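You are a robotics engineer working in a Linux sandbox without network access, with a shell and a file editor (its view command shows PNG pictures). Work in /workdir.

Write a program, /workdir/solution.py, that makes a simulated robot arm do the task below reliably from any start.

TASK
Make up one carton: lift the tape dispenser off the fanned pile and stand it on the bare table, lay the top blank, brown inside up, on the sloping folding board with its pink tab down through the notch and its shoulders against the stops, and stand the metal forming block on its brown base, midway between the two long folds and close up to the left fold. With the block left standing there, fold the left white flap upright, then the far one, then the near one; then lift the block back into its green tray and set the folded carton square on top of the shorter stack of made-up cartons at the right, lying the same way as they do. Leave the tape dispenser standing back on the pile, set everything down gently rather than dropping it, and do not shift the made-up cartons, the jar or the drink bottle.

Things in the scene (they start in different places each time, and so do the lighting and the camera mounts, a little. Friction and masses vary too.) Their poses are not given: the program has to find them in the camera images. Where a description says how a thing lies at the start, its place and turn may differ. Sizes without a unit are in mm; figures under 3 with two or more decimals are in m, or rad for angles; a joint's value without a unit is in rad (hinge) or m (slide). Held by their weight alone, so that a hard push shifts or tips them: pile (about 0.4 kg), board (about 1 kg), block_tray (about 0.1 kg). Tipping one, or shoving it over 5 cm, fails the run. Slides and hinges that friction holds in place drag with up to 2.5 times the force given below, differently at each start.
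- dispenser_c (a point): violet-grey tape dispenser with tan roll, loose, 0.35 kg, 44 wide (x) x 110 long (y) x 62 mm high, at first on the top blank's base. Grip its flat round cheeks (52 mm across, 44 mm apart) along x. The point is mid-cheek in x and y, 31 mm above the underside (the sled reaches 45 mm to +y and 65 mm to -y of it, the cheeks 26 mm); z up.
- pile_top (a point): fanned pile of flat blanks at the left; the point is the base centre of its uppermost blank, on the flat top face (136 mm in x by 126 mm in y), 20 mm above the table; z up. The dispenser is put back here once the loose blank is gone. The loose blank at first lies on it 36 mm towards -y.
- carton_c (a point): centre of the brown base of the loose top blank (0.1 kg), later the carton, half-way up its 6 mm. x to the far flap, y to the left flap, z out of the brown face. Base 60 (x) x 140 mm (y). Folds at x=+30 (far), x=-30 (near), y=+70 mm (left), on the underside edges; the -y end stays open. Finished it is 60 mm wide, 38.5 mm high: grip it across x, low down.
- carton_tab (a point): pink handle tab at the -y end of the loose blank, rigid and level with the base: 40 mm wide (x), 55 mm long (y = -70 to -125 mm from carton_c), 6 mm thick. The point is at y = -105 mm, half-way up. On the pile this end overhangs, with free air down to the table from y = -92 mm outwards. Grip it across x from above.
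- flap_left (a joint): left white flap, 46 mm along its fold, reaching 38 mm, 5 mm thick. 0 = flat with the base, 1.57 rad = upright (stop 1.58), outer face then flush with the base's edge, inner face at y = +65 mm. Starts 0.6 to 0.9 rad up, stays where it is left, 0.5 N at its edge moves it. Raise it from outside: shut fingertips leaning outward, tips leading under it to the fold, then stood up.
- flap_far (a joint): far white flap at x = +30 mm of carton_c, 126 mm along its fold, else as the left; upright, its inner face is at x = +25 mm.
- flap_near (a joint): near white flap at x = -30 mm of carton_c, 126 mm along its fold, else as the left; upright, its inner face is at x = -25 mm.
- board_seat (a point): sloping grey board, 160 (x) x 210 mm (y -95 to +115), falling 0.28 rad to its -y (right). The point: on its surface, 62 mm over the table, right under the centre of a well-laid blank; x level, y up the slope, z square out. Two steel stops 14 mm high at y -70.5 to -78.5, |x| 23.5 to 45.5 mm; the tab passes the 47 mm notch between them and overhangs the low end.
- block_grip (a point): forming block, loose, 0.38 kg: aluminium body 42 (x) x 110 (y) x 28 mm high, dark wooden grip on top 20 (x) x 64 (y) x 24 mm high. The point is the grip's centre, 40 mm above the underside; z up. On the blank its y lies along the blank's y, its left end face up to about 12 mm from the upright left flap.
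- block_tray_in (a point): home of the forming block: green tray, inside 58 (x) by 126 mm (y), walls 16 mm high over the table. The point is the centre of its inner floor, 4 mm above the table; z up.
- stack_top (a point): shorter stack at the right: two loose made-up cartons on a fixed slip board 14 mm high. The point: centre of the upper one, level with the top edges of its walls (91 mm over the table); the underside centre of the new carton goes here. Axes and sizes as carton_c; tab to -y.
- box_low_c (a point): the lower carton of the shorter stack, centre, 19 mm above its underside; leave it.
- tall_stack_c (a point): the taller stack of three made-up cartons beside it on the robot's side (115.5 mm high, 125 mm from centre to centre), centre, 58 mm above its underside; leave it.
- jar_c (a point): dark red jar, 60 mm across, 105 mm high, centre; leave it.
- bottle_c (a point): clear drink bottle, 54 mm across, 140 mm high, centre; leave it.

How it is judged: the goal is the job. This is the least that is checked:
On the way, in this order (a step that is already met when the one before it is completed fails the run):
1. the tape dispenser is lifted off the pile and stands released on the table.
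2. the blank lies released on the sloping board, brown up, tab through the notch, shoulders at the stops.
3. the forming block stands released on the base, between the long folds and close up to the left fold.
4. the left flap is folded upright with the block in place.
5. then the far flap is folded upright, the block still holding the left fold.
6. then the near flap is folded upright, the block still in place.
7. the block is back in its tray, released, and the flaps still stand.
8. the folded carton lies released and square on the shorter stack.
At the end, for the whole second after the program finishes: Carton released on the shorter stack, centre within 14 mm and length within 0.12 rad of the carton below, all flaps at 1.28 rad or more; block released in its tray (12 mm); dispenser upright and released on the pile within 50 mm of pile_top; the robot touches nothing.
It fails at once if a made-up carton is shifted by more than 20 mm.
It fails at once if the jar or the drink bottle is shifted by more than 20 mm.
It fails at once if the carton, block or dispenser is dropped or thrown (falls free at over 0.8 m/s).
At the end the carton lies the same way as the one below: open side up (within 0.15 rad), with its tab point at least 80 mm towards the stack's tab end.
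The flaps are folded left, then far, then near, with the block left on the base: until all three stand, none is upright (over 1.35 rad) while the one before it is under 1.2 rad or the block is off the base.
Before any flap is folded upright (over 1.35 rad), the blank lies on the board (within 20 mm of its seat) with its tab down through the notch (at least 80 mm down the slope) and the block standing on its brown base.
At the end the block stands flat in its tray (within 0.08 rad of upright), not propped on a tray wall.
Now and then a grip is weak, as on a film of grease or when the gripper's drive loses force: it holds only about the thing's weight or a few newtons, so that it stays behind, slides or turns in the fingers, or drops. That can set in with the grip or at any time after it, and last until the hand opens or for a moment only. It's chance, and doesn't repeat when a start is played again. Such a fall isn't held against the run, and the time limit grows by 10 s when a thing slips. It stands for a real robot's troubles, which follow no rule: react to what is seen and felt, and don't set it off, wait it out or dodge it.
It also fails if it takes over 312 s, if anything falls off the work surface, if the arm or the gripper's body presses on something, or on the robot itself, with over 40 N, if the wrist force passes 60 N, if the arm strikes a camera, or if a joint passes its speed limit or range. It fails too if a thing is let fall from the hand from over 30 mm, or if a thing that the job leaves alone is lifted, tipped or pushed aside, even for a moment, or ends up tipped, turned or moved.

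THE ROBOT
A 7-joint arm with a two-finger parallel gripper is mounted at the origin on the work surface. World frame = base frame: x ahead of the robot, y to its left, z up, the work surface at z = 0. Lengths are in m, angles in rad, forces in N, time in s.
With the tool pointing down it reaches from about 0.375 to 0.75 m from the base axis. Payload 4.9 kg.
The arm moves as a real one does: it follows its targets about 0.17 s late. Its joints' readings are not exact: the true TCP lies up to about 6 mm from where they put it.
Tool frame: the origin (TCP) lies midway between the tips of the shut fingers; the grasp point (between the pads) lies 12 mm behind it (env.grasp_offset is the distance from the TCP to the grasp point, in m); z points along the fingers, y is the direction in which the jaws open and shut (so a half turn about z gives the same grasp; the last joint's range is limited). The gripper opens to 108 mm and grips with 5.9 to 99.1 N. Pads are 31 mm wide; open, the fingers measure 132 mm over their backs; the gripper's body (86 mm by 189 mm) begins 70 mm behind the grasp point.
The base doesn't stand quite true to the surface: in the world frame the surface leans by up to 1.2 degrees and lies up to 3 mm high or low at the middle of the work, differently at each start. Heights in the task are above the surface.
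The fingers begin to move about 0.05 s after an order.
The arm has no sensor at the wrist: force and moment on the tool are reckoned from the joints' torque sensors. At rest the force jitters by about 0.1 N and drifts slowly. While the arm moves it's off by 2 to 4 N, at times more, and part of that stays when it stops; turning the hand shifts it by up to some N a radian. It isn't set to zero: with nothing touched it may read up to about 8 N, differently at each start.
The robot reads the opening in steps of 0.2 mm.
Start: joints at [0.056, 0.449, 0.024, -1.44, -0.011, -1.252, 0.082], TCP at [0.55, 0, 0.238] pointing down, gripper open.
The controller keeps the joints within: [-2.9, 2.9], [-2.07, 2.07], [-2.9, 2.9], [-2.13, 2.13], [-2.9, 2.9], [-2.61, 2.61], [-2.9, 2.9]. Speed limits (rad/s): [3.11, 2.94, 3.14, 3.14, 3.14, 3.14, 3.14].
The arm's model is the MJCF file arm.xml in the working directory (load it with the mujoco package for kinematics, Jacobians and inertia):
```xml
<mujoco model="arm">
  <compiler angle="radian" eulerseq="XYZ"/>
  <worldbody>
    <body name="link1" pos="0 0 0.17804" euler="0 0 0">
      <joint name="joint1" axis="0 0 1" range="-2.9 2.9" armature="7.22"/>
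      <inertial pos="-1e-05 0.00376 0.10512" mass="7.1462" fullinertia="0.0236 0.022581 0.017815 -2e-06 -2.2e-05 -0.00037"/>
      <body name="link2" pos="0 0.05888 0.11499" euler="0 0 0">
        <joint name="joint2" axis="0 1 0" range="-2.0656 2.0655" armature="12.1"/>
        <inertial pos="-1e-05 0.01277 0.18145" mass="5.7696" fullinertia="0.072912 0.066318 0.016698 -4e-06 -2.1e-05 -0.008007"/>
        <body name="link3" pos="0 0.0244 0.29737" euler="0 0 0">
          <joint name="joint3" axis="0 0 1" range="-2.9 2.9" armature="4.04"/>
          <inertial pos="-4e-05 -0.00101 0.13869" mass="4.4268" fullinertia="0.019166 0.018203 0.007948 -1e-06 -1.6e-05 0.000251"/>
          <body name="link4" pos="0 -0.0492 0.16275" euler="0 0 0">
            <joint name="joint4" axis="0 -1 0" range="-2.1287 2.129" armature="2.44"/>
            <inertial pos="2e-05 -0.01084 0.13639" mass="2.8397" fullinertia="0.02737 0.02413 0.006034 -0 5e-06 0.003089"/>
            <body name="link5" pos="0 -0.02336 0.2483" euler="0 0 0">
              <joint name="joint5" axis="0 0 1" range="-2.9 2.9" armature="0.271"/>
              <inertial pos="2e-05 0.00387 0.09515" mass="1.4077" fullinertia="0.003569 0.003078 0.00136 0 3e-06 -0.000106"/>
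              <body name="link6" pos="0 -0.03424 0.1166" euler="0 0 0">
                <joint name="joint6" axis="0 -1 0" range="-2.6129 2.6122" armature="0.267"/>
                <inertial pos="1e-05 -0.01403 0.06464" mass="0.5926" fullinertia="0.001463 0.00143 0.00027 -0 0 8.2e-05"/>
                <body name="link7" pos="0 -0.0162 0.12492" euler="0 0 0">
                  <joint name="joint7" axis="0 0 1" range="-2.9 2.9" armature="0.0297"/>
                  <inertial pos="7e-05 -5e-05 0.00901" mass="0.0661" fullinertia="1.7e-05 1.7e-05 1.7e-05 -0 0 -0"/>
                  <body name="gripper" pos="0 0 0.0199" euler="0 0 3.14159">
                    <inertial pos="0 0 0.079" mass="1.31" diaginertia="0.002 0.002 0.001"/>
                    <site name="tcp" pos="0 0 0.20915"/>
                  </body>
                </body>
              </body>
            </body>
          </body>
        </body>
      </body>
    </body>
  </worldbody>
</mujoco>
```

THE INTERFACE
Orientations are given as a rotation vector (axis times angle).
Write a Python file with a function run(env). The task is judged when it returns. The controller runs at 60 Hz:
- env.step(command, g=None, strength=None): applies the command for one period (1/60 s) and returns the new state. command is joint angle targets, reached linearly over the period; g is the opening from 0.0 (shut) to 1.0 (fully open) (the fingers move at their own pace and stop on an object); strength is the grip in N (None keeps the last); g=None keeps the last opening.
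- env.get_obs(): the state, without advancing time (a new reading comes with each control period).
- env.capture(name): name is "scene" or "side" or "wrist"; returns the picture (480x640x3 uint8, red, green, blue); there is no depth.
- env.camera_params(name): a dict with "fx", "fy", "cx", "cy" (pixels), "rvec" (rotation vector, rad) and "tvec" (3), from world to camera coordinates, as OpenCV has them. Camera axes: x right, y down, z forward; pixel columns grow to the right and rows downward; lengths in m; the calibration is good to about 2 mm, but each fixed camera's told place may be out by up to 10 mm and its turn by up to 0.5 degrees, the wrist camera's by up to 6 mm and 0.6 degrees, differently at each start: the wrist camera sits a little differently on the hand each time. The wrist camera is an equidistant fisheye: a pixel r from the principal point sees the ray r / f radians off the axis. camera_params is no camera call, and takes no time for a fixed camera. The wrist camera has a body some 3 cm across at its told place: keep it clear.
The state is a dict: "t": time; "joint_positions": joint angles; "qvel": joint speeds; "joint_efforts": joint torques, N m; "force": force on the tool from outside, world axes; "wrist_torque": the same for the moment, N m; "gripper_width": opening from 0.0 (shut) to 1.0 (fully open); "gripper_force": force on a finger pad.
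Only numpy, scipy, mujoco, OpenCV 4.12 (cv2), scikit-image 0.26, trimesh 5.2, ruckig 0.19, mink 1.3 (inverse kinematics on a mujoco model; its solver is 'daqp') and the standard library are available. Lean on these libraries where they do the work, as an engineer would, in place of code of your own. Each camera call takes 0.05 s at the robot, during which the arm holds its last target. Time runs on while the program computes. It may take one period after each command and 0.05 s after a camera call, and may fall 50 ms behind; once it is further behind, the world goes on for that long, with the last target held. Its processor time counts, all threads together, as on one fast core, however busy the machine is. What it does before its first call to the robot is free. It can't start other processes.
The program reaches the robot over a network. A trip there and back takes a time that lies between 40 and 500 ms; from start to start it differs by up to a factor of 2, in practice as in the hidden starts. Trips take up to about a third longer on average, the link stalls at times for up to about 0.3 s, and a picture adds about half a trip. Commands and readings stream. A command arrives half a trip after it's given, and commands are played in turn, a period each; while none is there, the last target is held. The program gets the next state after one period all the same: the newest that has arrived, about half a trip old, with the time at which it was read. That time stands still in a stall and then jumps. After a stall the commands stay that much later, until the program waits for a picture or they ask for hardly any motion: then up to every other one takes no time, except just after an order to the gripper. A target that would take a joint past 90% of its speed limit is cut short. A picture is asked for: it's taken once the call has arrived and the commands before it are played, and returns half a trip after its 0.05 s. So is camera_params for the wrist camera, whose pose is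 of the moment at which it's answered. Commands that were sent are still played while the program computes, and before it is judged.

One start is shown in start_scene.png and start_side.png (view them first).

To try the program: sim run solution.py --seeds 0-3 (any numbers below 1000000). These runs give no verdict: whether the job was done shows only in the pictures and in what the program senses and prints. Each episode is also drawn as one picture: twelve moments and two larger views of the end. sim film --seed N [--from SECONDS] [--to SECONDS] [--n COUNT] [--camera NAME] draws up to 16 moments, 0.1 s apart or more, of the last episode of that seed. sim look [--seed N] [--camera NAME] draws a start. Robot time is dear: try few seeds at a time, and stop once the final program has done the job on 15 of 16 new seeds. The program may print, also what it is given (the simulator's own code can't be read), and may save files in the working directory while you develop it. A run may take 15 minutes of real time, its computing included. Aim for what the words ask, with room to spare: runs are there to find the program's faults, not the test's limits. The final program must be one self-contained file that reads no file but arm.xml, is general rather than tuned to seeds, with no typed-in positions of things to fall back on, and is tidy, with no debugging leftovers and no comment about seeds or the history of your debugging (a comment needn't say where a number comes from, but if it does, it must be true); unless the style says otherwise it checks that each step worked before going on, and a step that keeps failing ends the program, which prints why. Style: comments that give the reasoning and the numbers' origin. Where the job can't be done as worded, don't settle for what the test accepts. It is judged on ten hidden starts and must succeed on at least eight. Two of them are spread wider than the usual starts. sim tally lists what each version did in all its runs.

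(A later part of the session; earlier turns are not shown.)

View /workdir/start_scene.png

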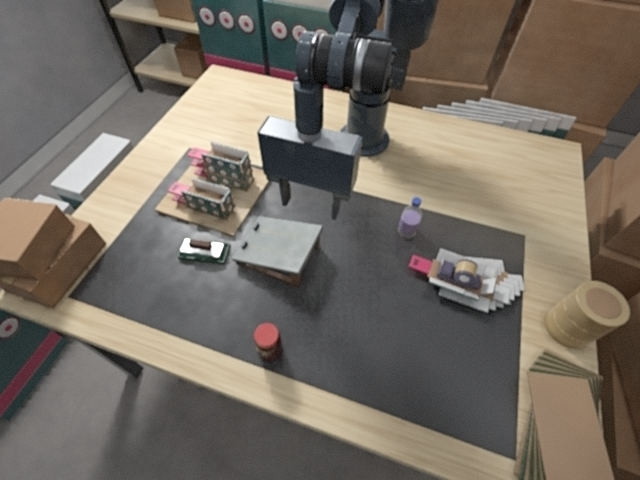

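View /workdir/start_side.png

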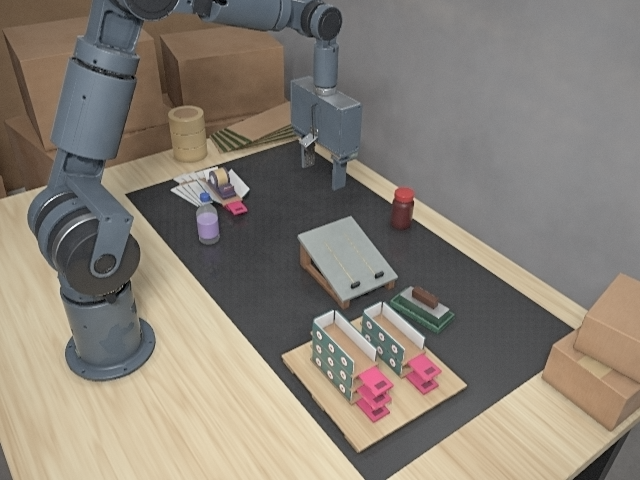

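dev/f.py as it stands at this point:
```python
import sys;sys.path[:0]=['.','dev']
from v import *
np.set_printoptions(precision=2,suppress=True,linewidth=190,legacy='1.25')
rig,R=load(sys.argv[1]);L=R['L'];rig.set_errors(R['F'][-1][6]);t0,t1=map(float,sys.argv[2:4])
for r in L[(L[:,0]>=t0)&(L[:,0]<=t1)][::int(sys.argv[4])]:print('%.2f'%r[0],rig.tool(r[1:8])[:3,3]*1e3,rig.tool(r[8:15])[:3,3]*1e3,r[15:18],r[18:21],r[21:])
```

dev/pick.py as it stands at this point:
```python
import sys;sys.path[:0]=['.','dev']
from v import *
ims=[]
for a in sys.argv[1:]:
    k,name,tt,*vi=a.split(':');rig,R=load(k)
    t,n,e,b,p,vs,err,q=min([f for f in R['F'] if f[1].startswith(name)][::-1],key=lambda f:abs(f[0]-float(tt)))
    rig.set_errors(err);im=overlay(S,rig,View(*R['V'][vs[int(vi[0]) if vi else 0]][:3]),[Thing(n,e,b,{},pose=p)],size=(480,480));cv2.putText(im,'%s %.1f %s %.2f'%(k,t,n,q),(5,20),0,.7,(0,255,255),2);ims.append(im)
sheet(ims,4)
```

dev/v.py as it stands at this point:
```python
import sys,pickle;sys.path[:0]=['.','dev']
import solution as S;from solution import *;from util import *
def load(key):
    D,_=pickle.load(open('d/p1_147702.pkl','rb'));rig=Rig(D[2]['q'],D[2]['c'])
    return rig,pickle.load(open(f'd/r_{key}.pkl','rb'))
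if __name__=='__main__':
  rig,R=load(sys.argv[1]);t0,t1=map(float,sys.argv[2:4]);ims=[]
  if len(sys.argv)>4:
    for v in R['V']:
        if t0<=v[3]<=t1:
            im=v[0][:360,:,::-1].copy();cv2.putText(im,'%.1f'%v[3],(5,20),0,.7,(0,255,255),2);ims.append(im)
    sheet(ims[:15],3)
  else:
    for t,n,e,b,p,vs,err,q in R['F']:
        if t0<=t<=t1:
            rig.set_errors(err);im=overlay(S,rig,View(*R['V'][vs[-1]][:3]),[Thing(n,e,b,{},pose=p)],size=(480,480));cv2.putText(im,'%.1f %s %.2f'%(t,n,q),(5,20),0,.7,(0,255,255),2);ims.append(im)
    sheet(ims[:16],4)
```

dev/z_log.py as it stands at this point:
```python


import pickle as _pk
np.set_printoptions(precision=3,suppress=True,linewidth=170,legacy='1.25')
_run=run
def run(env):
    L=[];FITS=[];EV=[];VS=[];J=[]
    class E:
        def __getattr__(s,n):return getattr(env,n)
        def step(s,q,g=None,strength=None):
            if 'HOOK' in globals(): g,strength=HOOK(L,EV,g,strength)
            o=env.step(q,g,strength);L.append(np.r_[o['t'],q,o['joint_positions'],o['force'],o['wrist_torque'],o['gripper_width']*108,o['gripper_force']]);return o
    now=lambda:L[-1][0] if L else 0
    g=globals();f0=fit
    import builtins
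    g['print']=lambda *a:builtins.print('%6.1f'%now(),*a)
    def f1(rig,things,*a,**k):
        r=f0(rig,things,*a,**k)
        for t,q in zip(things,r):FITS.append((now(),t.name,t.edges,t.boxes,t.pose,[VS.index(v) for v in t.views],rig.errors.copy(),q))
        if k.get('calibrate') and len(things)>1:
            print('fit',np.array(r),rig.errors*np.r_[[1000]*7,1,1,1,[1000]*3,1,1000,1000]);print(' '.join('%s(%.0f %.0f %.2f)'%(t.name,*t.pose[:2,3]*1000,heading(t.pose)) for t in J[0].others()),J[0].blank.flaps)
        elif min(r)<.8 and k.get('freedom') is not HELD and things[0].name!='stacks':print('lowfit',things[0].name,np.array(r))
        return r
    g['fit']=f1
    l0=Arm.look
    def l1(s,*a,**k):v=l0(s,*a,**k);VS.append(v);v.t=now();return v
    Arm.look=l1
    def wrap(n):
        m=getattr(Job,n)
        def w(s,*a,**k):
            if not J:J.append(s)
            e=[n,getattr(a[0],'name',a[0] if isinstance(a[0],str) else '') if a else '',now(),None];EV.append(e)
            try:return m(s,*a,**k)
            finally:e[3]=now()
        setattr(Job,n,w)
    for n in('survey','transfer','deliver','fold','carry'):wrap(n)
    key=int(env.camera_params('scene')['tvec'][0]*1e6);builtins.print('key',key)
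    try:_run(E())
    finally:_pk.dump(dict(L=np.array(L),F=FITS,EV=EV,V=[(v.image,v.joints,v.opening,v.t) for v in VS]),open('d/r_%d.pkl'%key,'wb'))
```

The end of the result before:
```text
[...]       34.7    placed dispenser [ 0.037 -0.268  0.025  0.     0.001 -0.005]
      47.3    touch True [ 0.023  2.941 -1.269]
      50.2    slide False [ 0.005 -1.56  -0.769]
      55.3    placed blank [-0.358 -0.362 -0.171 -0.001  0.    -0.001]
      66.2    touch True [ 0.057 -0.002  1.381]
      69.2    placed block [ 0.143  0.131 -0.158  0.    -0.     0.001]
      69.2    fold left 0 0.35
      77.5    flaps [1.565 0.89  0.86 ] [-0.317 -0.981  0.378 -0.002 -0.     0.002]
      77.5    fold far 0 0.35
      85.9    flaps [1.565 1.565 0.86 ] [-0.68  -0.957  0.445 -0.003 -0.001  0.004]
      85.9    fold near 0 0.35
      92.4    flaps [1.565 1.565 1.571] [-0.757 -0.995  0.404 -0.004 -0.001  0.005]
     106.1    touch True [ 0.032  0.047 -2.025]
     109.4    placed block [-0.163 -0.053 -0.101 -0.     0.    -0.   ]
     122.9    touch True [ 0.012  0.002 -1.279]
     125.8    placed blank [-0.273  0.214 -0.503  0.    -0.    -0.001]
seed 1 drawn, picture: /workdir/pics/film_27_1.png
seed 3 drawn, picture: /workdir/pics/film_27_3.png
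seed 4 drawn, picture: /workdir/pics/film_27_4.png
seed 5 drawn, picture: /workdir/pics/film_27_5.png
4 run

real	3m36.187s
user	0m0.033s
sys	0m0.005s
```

```bash
cd /workdir; sed -i 's/\[VS.index(v) for v in t.views\]/[[id(w.image) for w in VS].index(id(v.image)) for v in t.views]/' dev/z_log.py; python dev/f.py 145987 36.8 42 8; echo; python dev/f.py 147702 44.8 48.8 10; python dev/pick.py 147702:blo:15 147702:blo:56.9 147702:blo:70.5 147702:bla:86.9 147702:blo:107 147702:bla:102.7 145987:bla:45.8 207110:bla:54; python - <<'E'
import sys;sys.path[:0]=['.','dev']
from v import *
ims=[]
for k in (145987,207110):
    ims+=[v[0][:360,:,::-1] for v in load(k)[1]['V'][-3:]]
sheet(ims,3,'m2.png')
E
```

View /workdir/m.png

View /workdir/m2.png

```text
36.81 [461.36 215.4   21.6 ] [461.58 215.53  22.03] [-0.11 -1.51  0.26] [-0.21 -0.01 -0.04] [59.9  0. ]
36.92 [461.36 215.4   21.6 ] [461.49 215.47  21.84] [ 0.03 -1.31  0.18] [-0.2  -0.02 -0.02] [59.9  0. ]
37.06 [461.36 215.4   21.6 ] [461.41 215.43  21.69] [ 0.03 -1.35  0.  ] [-0.2  -0.03 -0.02] [59.9  0. ]
37.20 [461.36 215.4   21.6 ] [461.37 215.43  21.63] [ 0.21 -1.34 -0.17] [-0.19 -0.04 -0.01] [46.72  0.  ]
37.27 [461.36 215.4   21.6 ] [461.38 215.43  21.62] [ 0.26 -1.4   0.23] [-0.19 -0.09 -0.06] [39.16 45.18]
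37.27 [461.36 215.4   21.6 ] [461.38 215.43  21.62] [ 0.26 -1.4   0.23] [-0.19 -0.09 -0.06] [39.16 45.18]
37.87 [461.36 215.4   21.61] [461.39 215.43  21.62] [ 0.58 -1.78 -0.09] [-0.26 -0.11 -0.03] [38.97 44.99]
38.00 [461.38 215.41  22.97] [461.4  215.45  21.62] [ 0.42 -1.68 -0.07] [-0.23 -0.09 -0.07] [39.55 14.67]
38.13 [461.38 215.41  22.97] [461.4  215.44  21.61] [ 0.54 -1.72  0.5 ] [-0.24 -0.12 -0.06] [39.74 14.32]
38.27 [461.38 215.41  22.97] [461.08 215.27  21.66] [ 0.49 -1.34 -0.43] [-0.15 -0.13 -0.04] [39.74 14.31]
38.40 [461.38 215.41  22.97] [460.85 215.14  22.11] [ 0.58 -1.44 -1.02] [-0.17 -0.12 -0.03] [39.74 14.31]
38.53 [461.38 215.41  22.97] [460.88 215.16  22.51] [ 0.45 -1.88 -1.1 ] [-0.25 -0.09 -0.02] [39.74 14.31]
38.83 [461.38 215.41  22.97] [461.23 215.36  22.88] [ 0.05 -1.8  -1.62] [-0.2   0.01 -0.02] [39.55 14.31]
39.00 [461.38 215.41  22.97] [461.3  215.4   22.93] [-0.16 -1.8  -1.72] [-0.19  0.02 -0.01] [39.55 14.31]
39.13 [461.38 215.41  22.93] [461.33 215.41  22.95] [-0.09 -1.63 -1.77] [-0.19 -0.   -0.01] [39.74 11.99]
39.27 [461.38 215.41  22.62] [461.34 215.42  22.96] [-0.02 -1.64 -1.6 ] [-0.2   0.01 -0.01] [39.74 12.  ]
39.40 [461.38 215.41  22.01] [461.34 215.42  22.96] [ 0.01 -1.65 -1.67] [-0.19  0.02 -0.02] [39.74 12.  ]
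39.53 [461.38 215.41  21.35] [461.35 215.42  22.96] [-0.02 -1.63 -1.74] [-0.19  0.02 -0.02] [39.74 12.  ]
39.66 [461.38 215.41  20.68] [461.7  215.62  22.89] [-0.12 -1.47 -1.61] [-0.13  0.05  0.  ] [39.74 12.  ]
39.80 [461.38 215.41  20.01] [461.92 215.74  22.08] [-0.52 -1.48 -1.11] [-0.13  0.1  -0.01] [39.74 12.  ]
39.93 [461.39 215.42  19.63] [461.9 215.7  21.4] [-0.97 -2.48  7.24] [-0.35  0.22 -0.01] [39.74 12.01]
40.07 [461.7  215.6   20.78] [461.85 215.59  20.97] [-1.15 -3.87  9.66] [-0.66  0.25  0.  ] [39.74 12.01]
40.19 [461.9  215.72  21.55] [461.89 215.55  20.7 ] [-1.2  -3.84  9.35] [-0.64  0.22 -0.01] [39.74 12.01]
40.33 [461.9  215.72  21.55] [461.95 215.64  20.64] [-0.3  -1.21 -0.86] [-0.16  0.03 -0.02] [39.94 12.  ]
40.45 [461.9  215.72  21.55] [461.78 215.54  20.65] [ 0.06 -0.93 -0.88] [-0.08 -0.03 -0.05] [39.94 12.  ]
40.60 [461.9  215.72  21.55] [461.54 215.41  20.88] [ 0.08 -1.31 -0.45] [-0.15 -0.01 -0.02] [53.12  0.  ]
40.73 [461.9  215.72  21.57] [461.61 215.45  21.2 ] [ 0.05 -1.28 -0.75] [-0.13 -0.02 -0.01] [59.52  0.  ]
40.87 [461.9  215.72  24.31] [461.78 215.55  21.41] [ 0.11 -1.5  -0.78] [-0.16 -0.02 -0.02] [59.9  0. ]
41.00 [461.89 215.72  34.9 ] [461.85 215.61  21.49] [ 0.03 -1.38 -0.79] [-0.16 -0.04 -0.02] [59.9  0. ]
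41.13 [461.89 215.72  50.55] [461.67 215.61  22.24] [ 0.07 -1.42 -1.74] [-0.12  0.01 -0.03] [59.9  0. ]
41.27 [461.88 215.71  66.37] [461.41 215.51  27.76] [ 0.73 -1.25 -3.32] [ 0.   -0.09  0.03] [59.9  0. ]
41.40 [461.87 215.71  77.93] [461.75 215.76  40.48] [-0.36 -1.71 -3.21] [-0.07  0.09 -0.05] [59.9  0. ]
41.52 [461.87 215.71  81.48] [462.14 216.05  55.3 ] [ 1.03 -1.93 -2.72] [-0.14 -0.12  0.02] [59.9  0. ]
41.67 [461.87 215.71  82.56] [462.32 216.22  70.64] [-0.05 -2.48 -1.63] [-0.24  0.02 -0.04] [59.9  0. ]
41.79 [461.87 215.71  98.29] [462.28 216.25  78.66] [ 0.73 -2.34 -2.39] [-0.19 -0.07 -0.  ] [59.9  0. ]
41.94 [461.87 215.71 131.12] [461.55 215.79  81.59] [ 0.2  -1.92 -2.98] [-0.13 -0.01 -0.03] [59.9  0. ]

44.80 [417.16 -79.48  36.29] [417.11 -79.83  37.47] [ 2.12  0.14 -2.06] [-0.59  0.06 -0.16] [39.16 44.98]
44.97 [417.18 -79.25  35.49] [417.14 -79.59  36.68] [ 2.16 -0.3  -1.82] [-0.55  0.06 -0.17] [39.16 44.98]
45.13 [417.2  -79.02  34.69] [417.17 -79.37  35.89] [ 1.97 -0.43 -1.75] [-0.57  0.05 -0.15] [39.16 44.98]
45.30 [417.22 -78.82  33.97] [417.18 -79.2   35.18] [ 1.54 -1.45  6.3 ] [-0.23 -0.02 -0.16] [39.16 44.98]
45.47 [417.19 -79.12  34.93] [417.18 -79.18  34.99] [ 1.   -2.38 16.53] [ 0.25  0.09 -0.13] [39.16 44.99]
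45.63 [417.18 -79.2   35.22] [417.18 -79.18  34.97] [ 0.99 -2.12 16.38] [ 0.31  0.09 -0.11] [39.16 44.99]
45.80 [417.18 -79.2   35.22] [417.17 -79.18  35.04] [ 1.29 -1.7  11.83] [ 0.12  0.05 -0.13] [39.16 44.98]
45.96 [417.18 -79.2   35.22] [417.17 -79.18  35.05] [ 1.5  -1.69 11.4 ] [ 0.11  0.   -0.14] [39.16 44.98]
46.12 [417.18 -79.2   35.22] [417.17 -79.18  35.05] [ 1.45 -1.55 11.34] [ 0.09 -0.01 -0.14] [39.16 44.98]
46.30 [417.18 -79.2   35.22] [417.17 -79.18  35.05] [ 1.52 -1.67 11.31] [ 0.09  0.   -0.14] [39.16 44.98]
46.46 [417.18 -79.2   35.22] [417.17 -79.18  35.05] [ 1.52 -1.55 11.32] [ 0.09 -0.02 -0.14] [39.16 44.98]
46.63 [417.18 -79.2   35.22] [417.17 -79.18  35.05] [ 1.38 -1.63 11.32] [ 0.09 -0.01 -0.14] [39.16 44.98]
46.80 [417.18 -79.2   35.22] [417.17 -79.18  35.05] [ 1.54 -1.7  11.42] [ 0.1  -0.02 -0.13] [39.16 44.98]
46.95 [417.18 -79.2   35.22] [417.17 -79.18  35.05] [ 1.48 -1.66 11.28] [ 0.09 -0.01 -0.14] [39.16 44.98]
47.13 [417.18 -79.2   35.22] [417.17 -79.18  35.05] [ 1.37 -1.67 11.39] [ 0.09 -0.01 -0.14] [39.16 44.98]
47.29 [417.18 -79.22  35.22] [417.17 -79.18  35.05] [ 1.47 -1.7  11.44] [ 0.09 -0.01 -0.14] [39.16 44.98]
47.47 [417.14 -79.55  35.16] [417.17 -79.18  35.05] [ 1.43 -1.68 11.28] [ 0.11 -0.02 -0.13] [39.16 44.98]
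47.63 [417.05 -80.31  35.03] [417.16 -79.19  35.04] [ 1.93 -0.83 11.36] [ 0.29 -0.11 -0.16] [39.16 44.98]
47.80 [416.96 -81.12  34.89] [417.15 -79.22  35.03] [ 3.17  1.29 12.06] [ 0.78 -0.34 -0.21] [39.16 44.98]
47.96 [416.97 -80.91  34.88] [417.01 -79.63  34.96] [3.13 1.29 7.27] [ 0.37 -0.24 -0.22] [39.16 44.98]
48.13 [417.14 -79.27  35.02] [416.73 -80.8   34.84] [ 2.63  0.71 -0.66] [-0.43  0.03 -0.18] [39.16 44.98]
48.29 [417.15 -79.23  35.02] [416.9  -80.43  34.85] [ 2.07 -1.8   1.84] [-0.83  0.1  -0.2 ] [39.16 44.98]
48.47 [417.15 -79.23  35.02] [417.26 -79.34  34.94] [ 2.61  0.29 -0.28] [-0.37  0.03 -0.2 ] [51.37  0.  ]
48.62 [417.14 -79.25  35.09] [417.29 -79.21  34.95] [ 2.51  0.26 -0.51] [-0.39  0.02 -0.19] [59.71  0.  ]
48.80 [416.99 -80.82  40.55] [417.18 -79.24  34.97] [ 2.77  0.18 -0.44] [-0.39  0.02 -0.2 ] [59.9  0. ]
```

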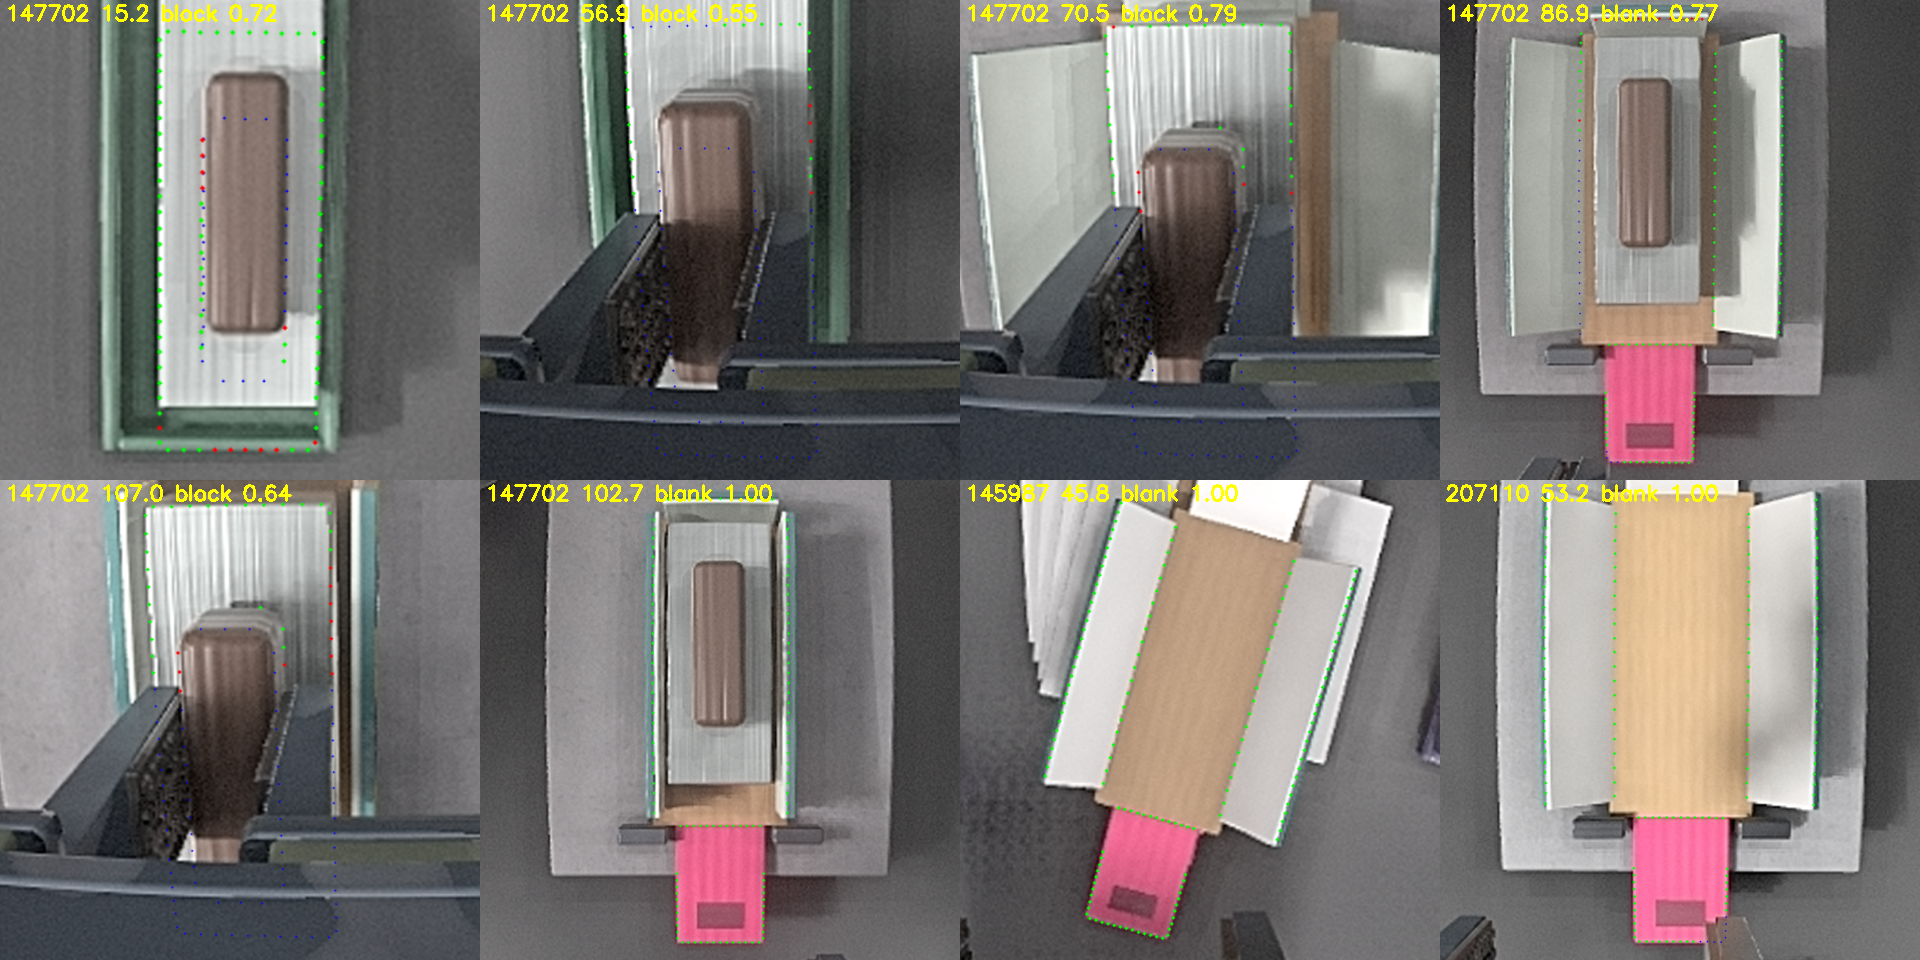

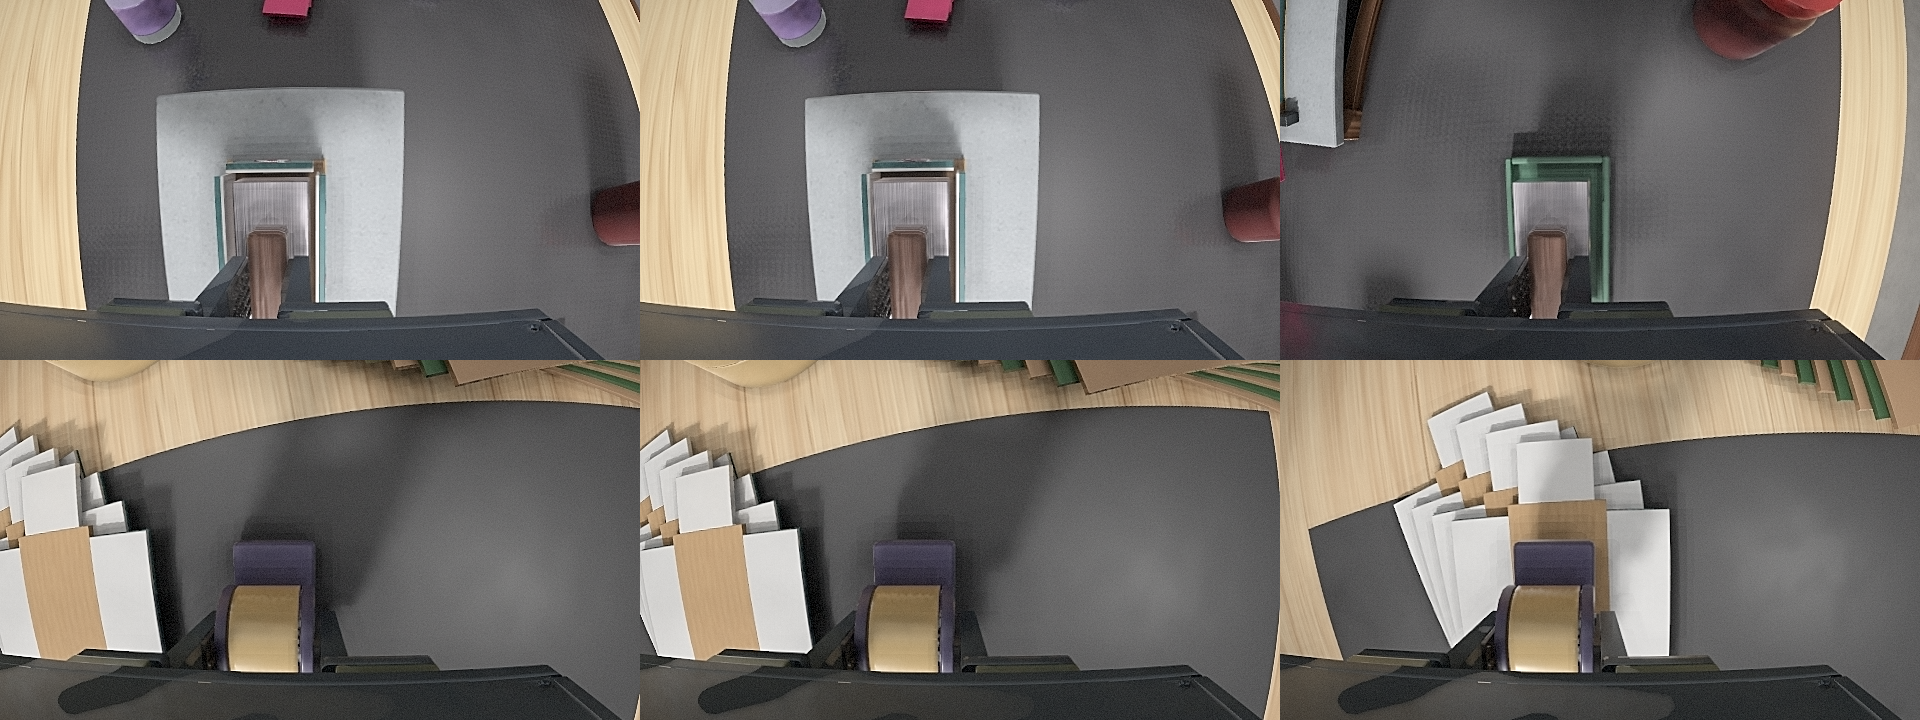

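```bash
cd /workdir; python - <<'E'
import sys;sys.path[:0]=['.','dev']
from v import *
ims=[]
rig,R=load(176361);rig.set_errors(R['F'][-1][6]);B=[f for f in R['F'] if f[1]=='board'][-1][4]
D,_=pickle.load(open('d/p1_176361.pkl','rb'))
rig2,R2=load(191175);rig2.set_errors(R2['F'][-1][6]);B2=[f for f in R2['F'] if f[1]=='board'][-1][4]
F,V,P=pickle.load(open('d/p2_191175.pkl','rb'))
for rg,b,v in[(rig,B,View(D[7]['im'],D[7]['q'],108)),(rig2,B2,View(*V[10]))]:
    im=cv2.resize(cv2.convertScaleAbs(v.image[...,::-1],alpha=1.8),None,fx=4,fy=4,interpolation=cv2.INTER_CUBIC)
    px=lambda p:tuple(((rg.pixels(apply(inv(rg.camera(v))@b,np.array(p)*MM))+.5)*4).astype(int))
    for y,c in((80,(255,0,0)),(90,(0,255,0)),(100,(0,0,255)),(110,(0,255,255))):
        for x in range(-90,91,10):cv2.circle(im,px((x,y,0)),2,c,-1)
    ims.append(cv2.getRectSubPix(im,(800,1000),tuple(map(float,px((0,100,30))))))
sheet(ims,2)
E
```

View /workdir/m.png

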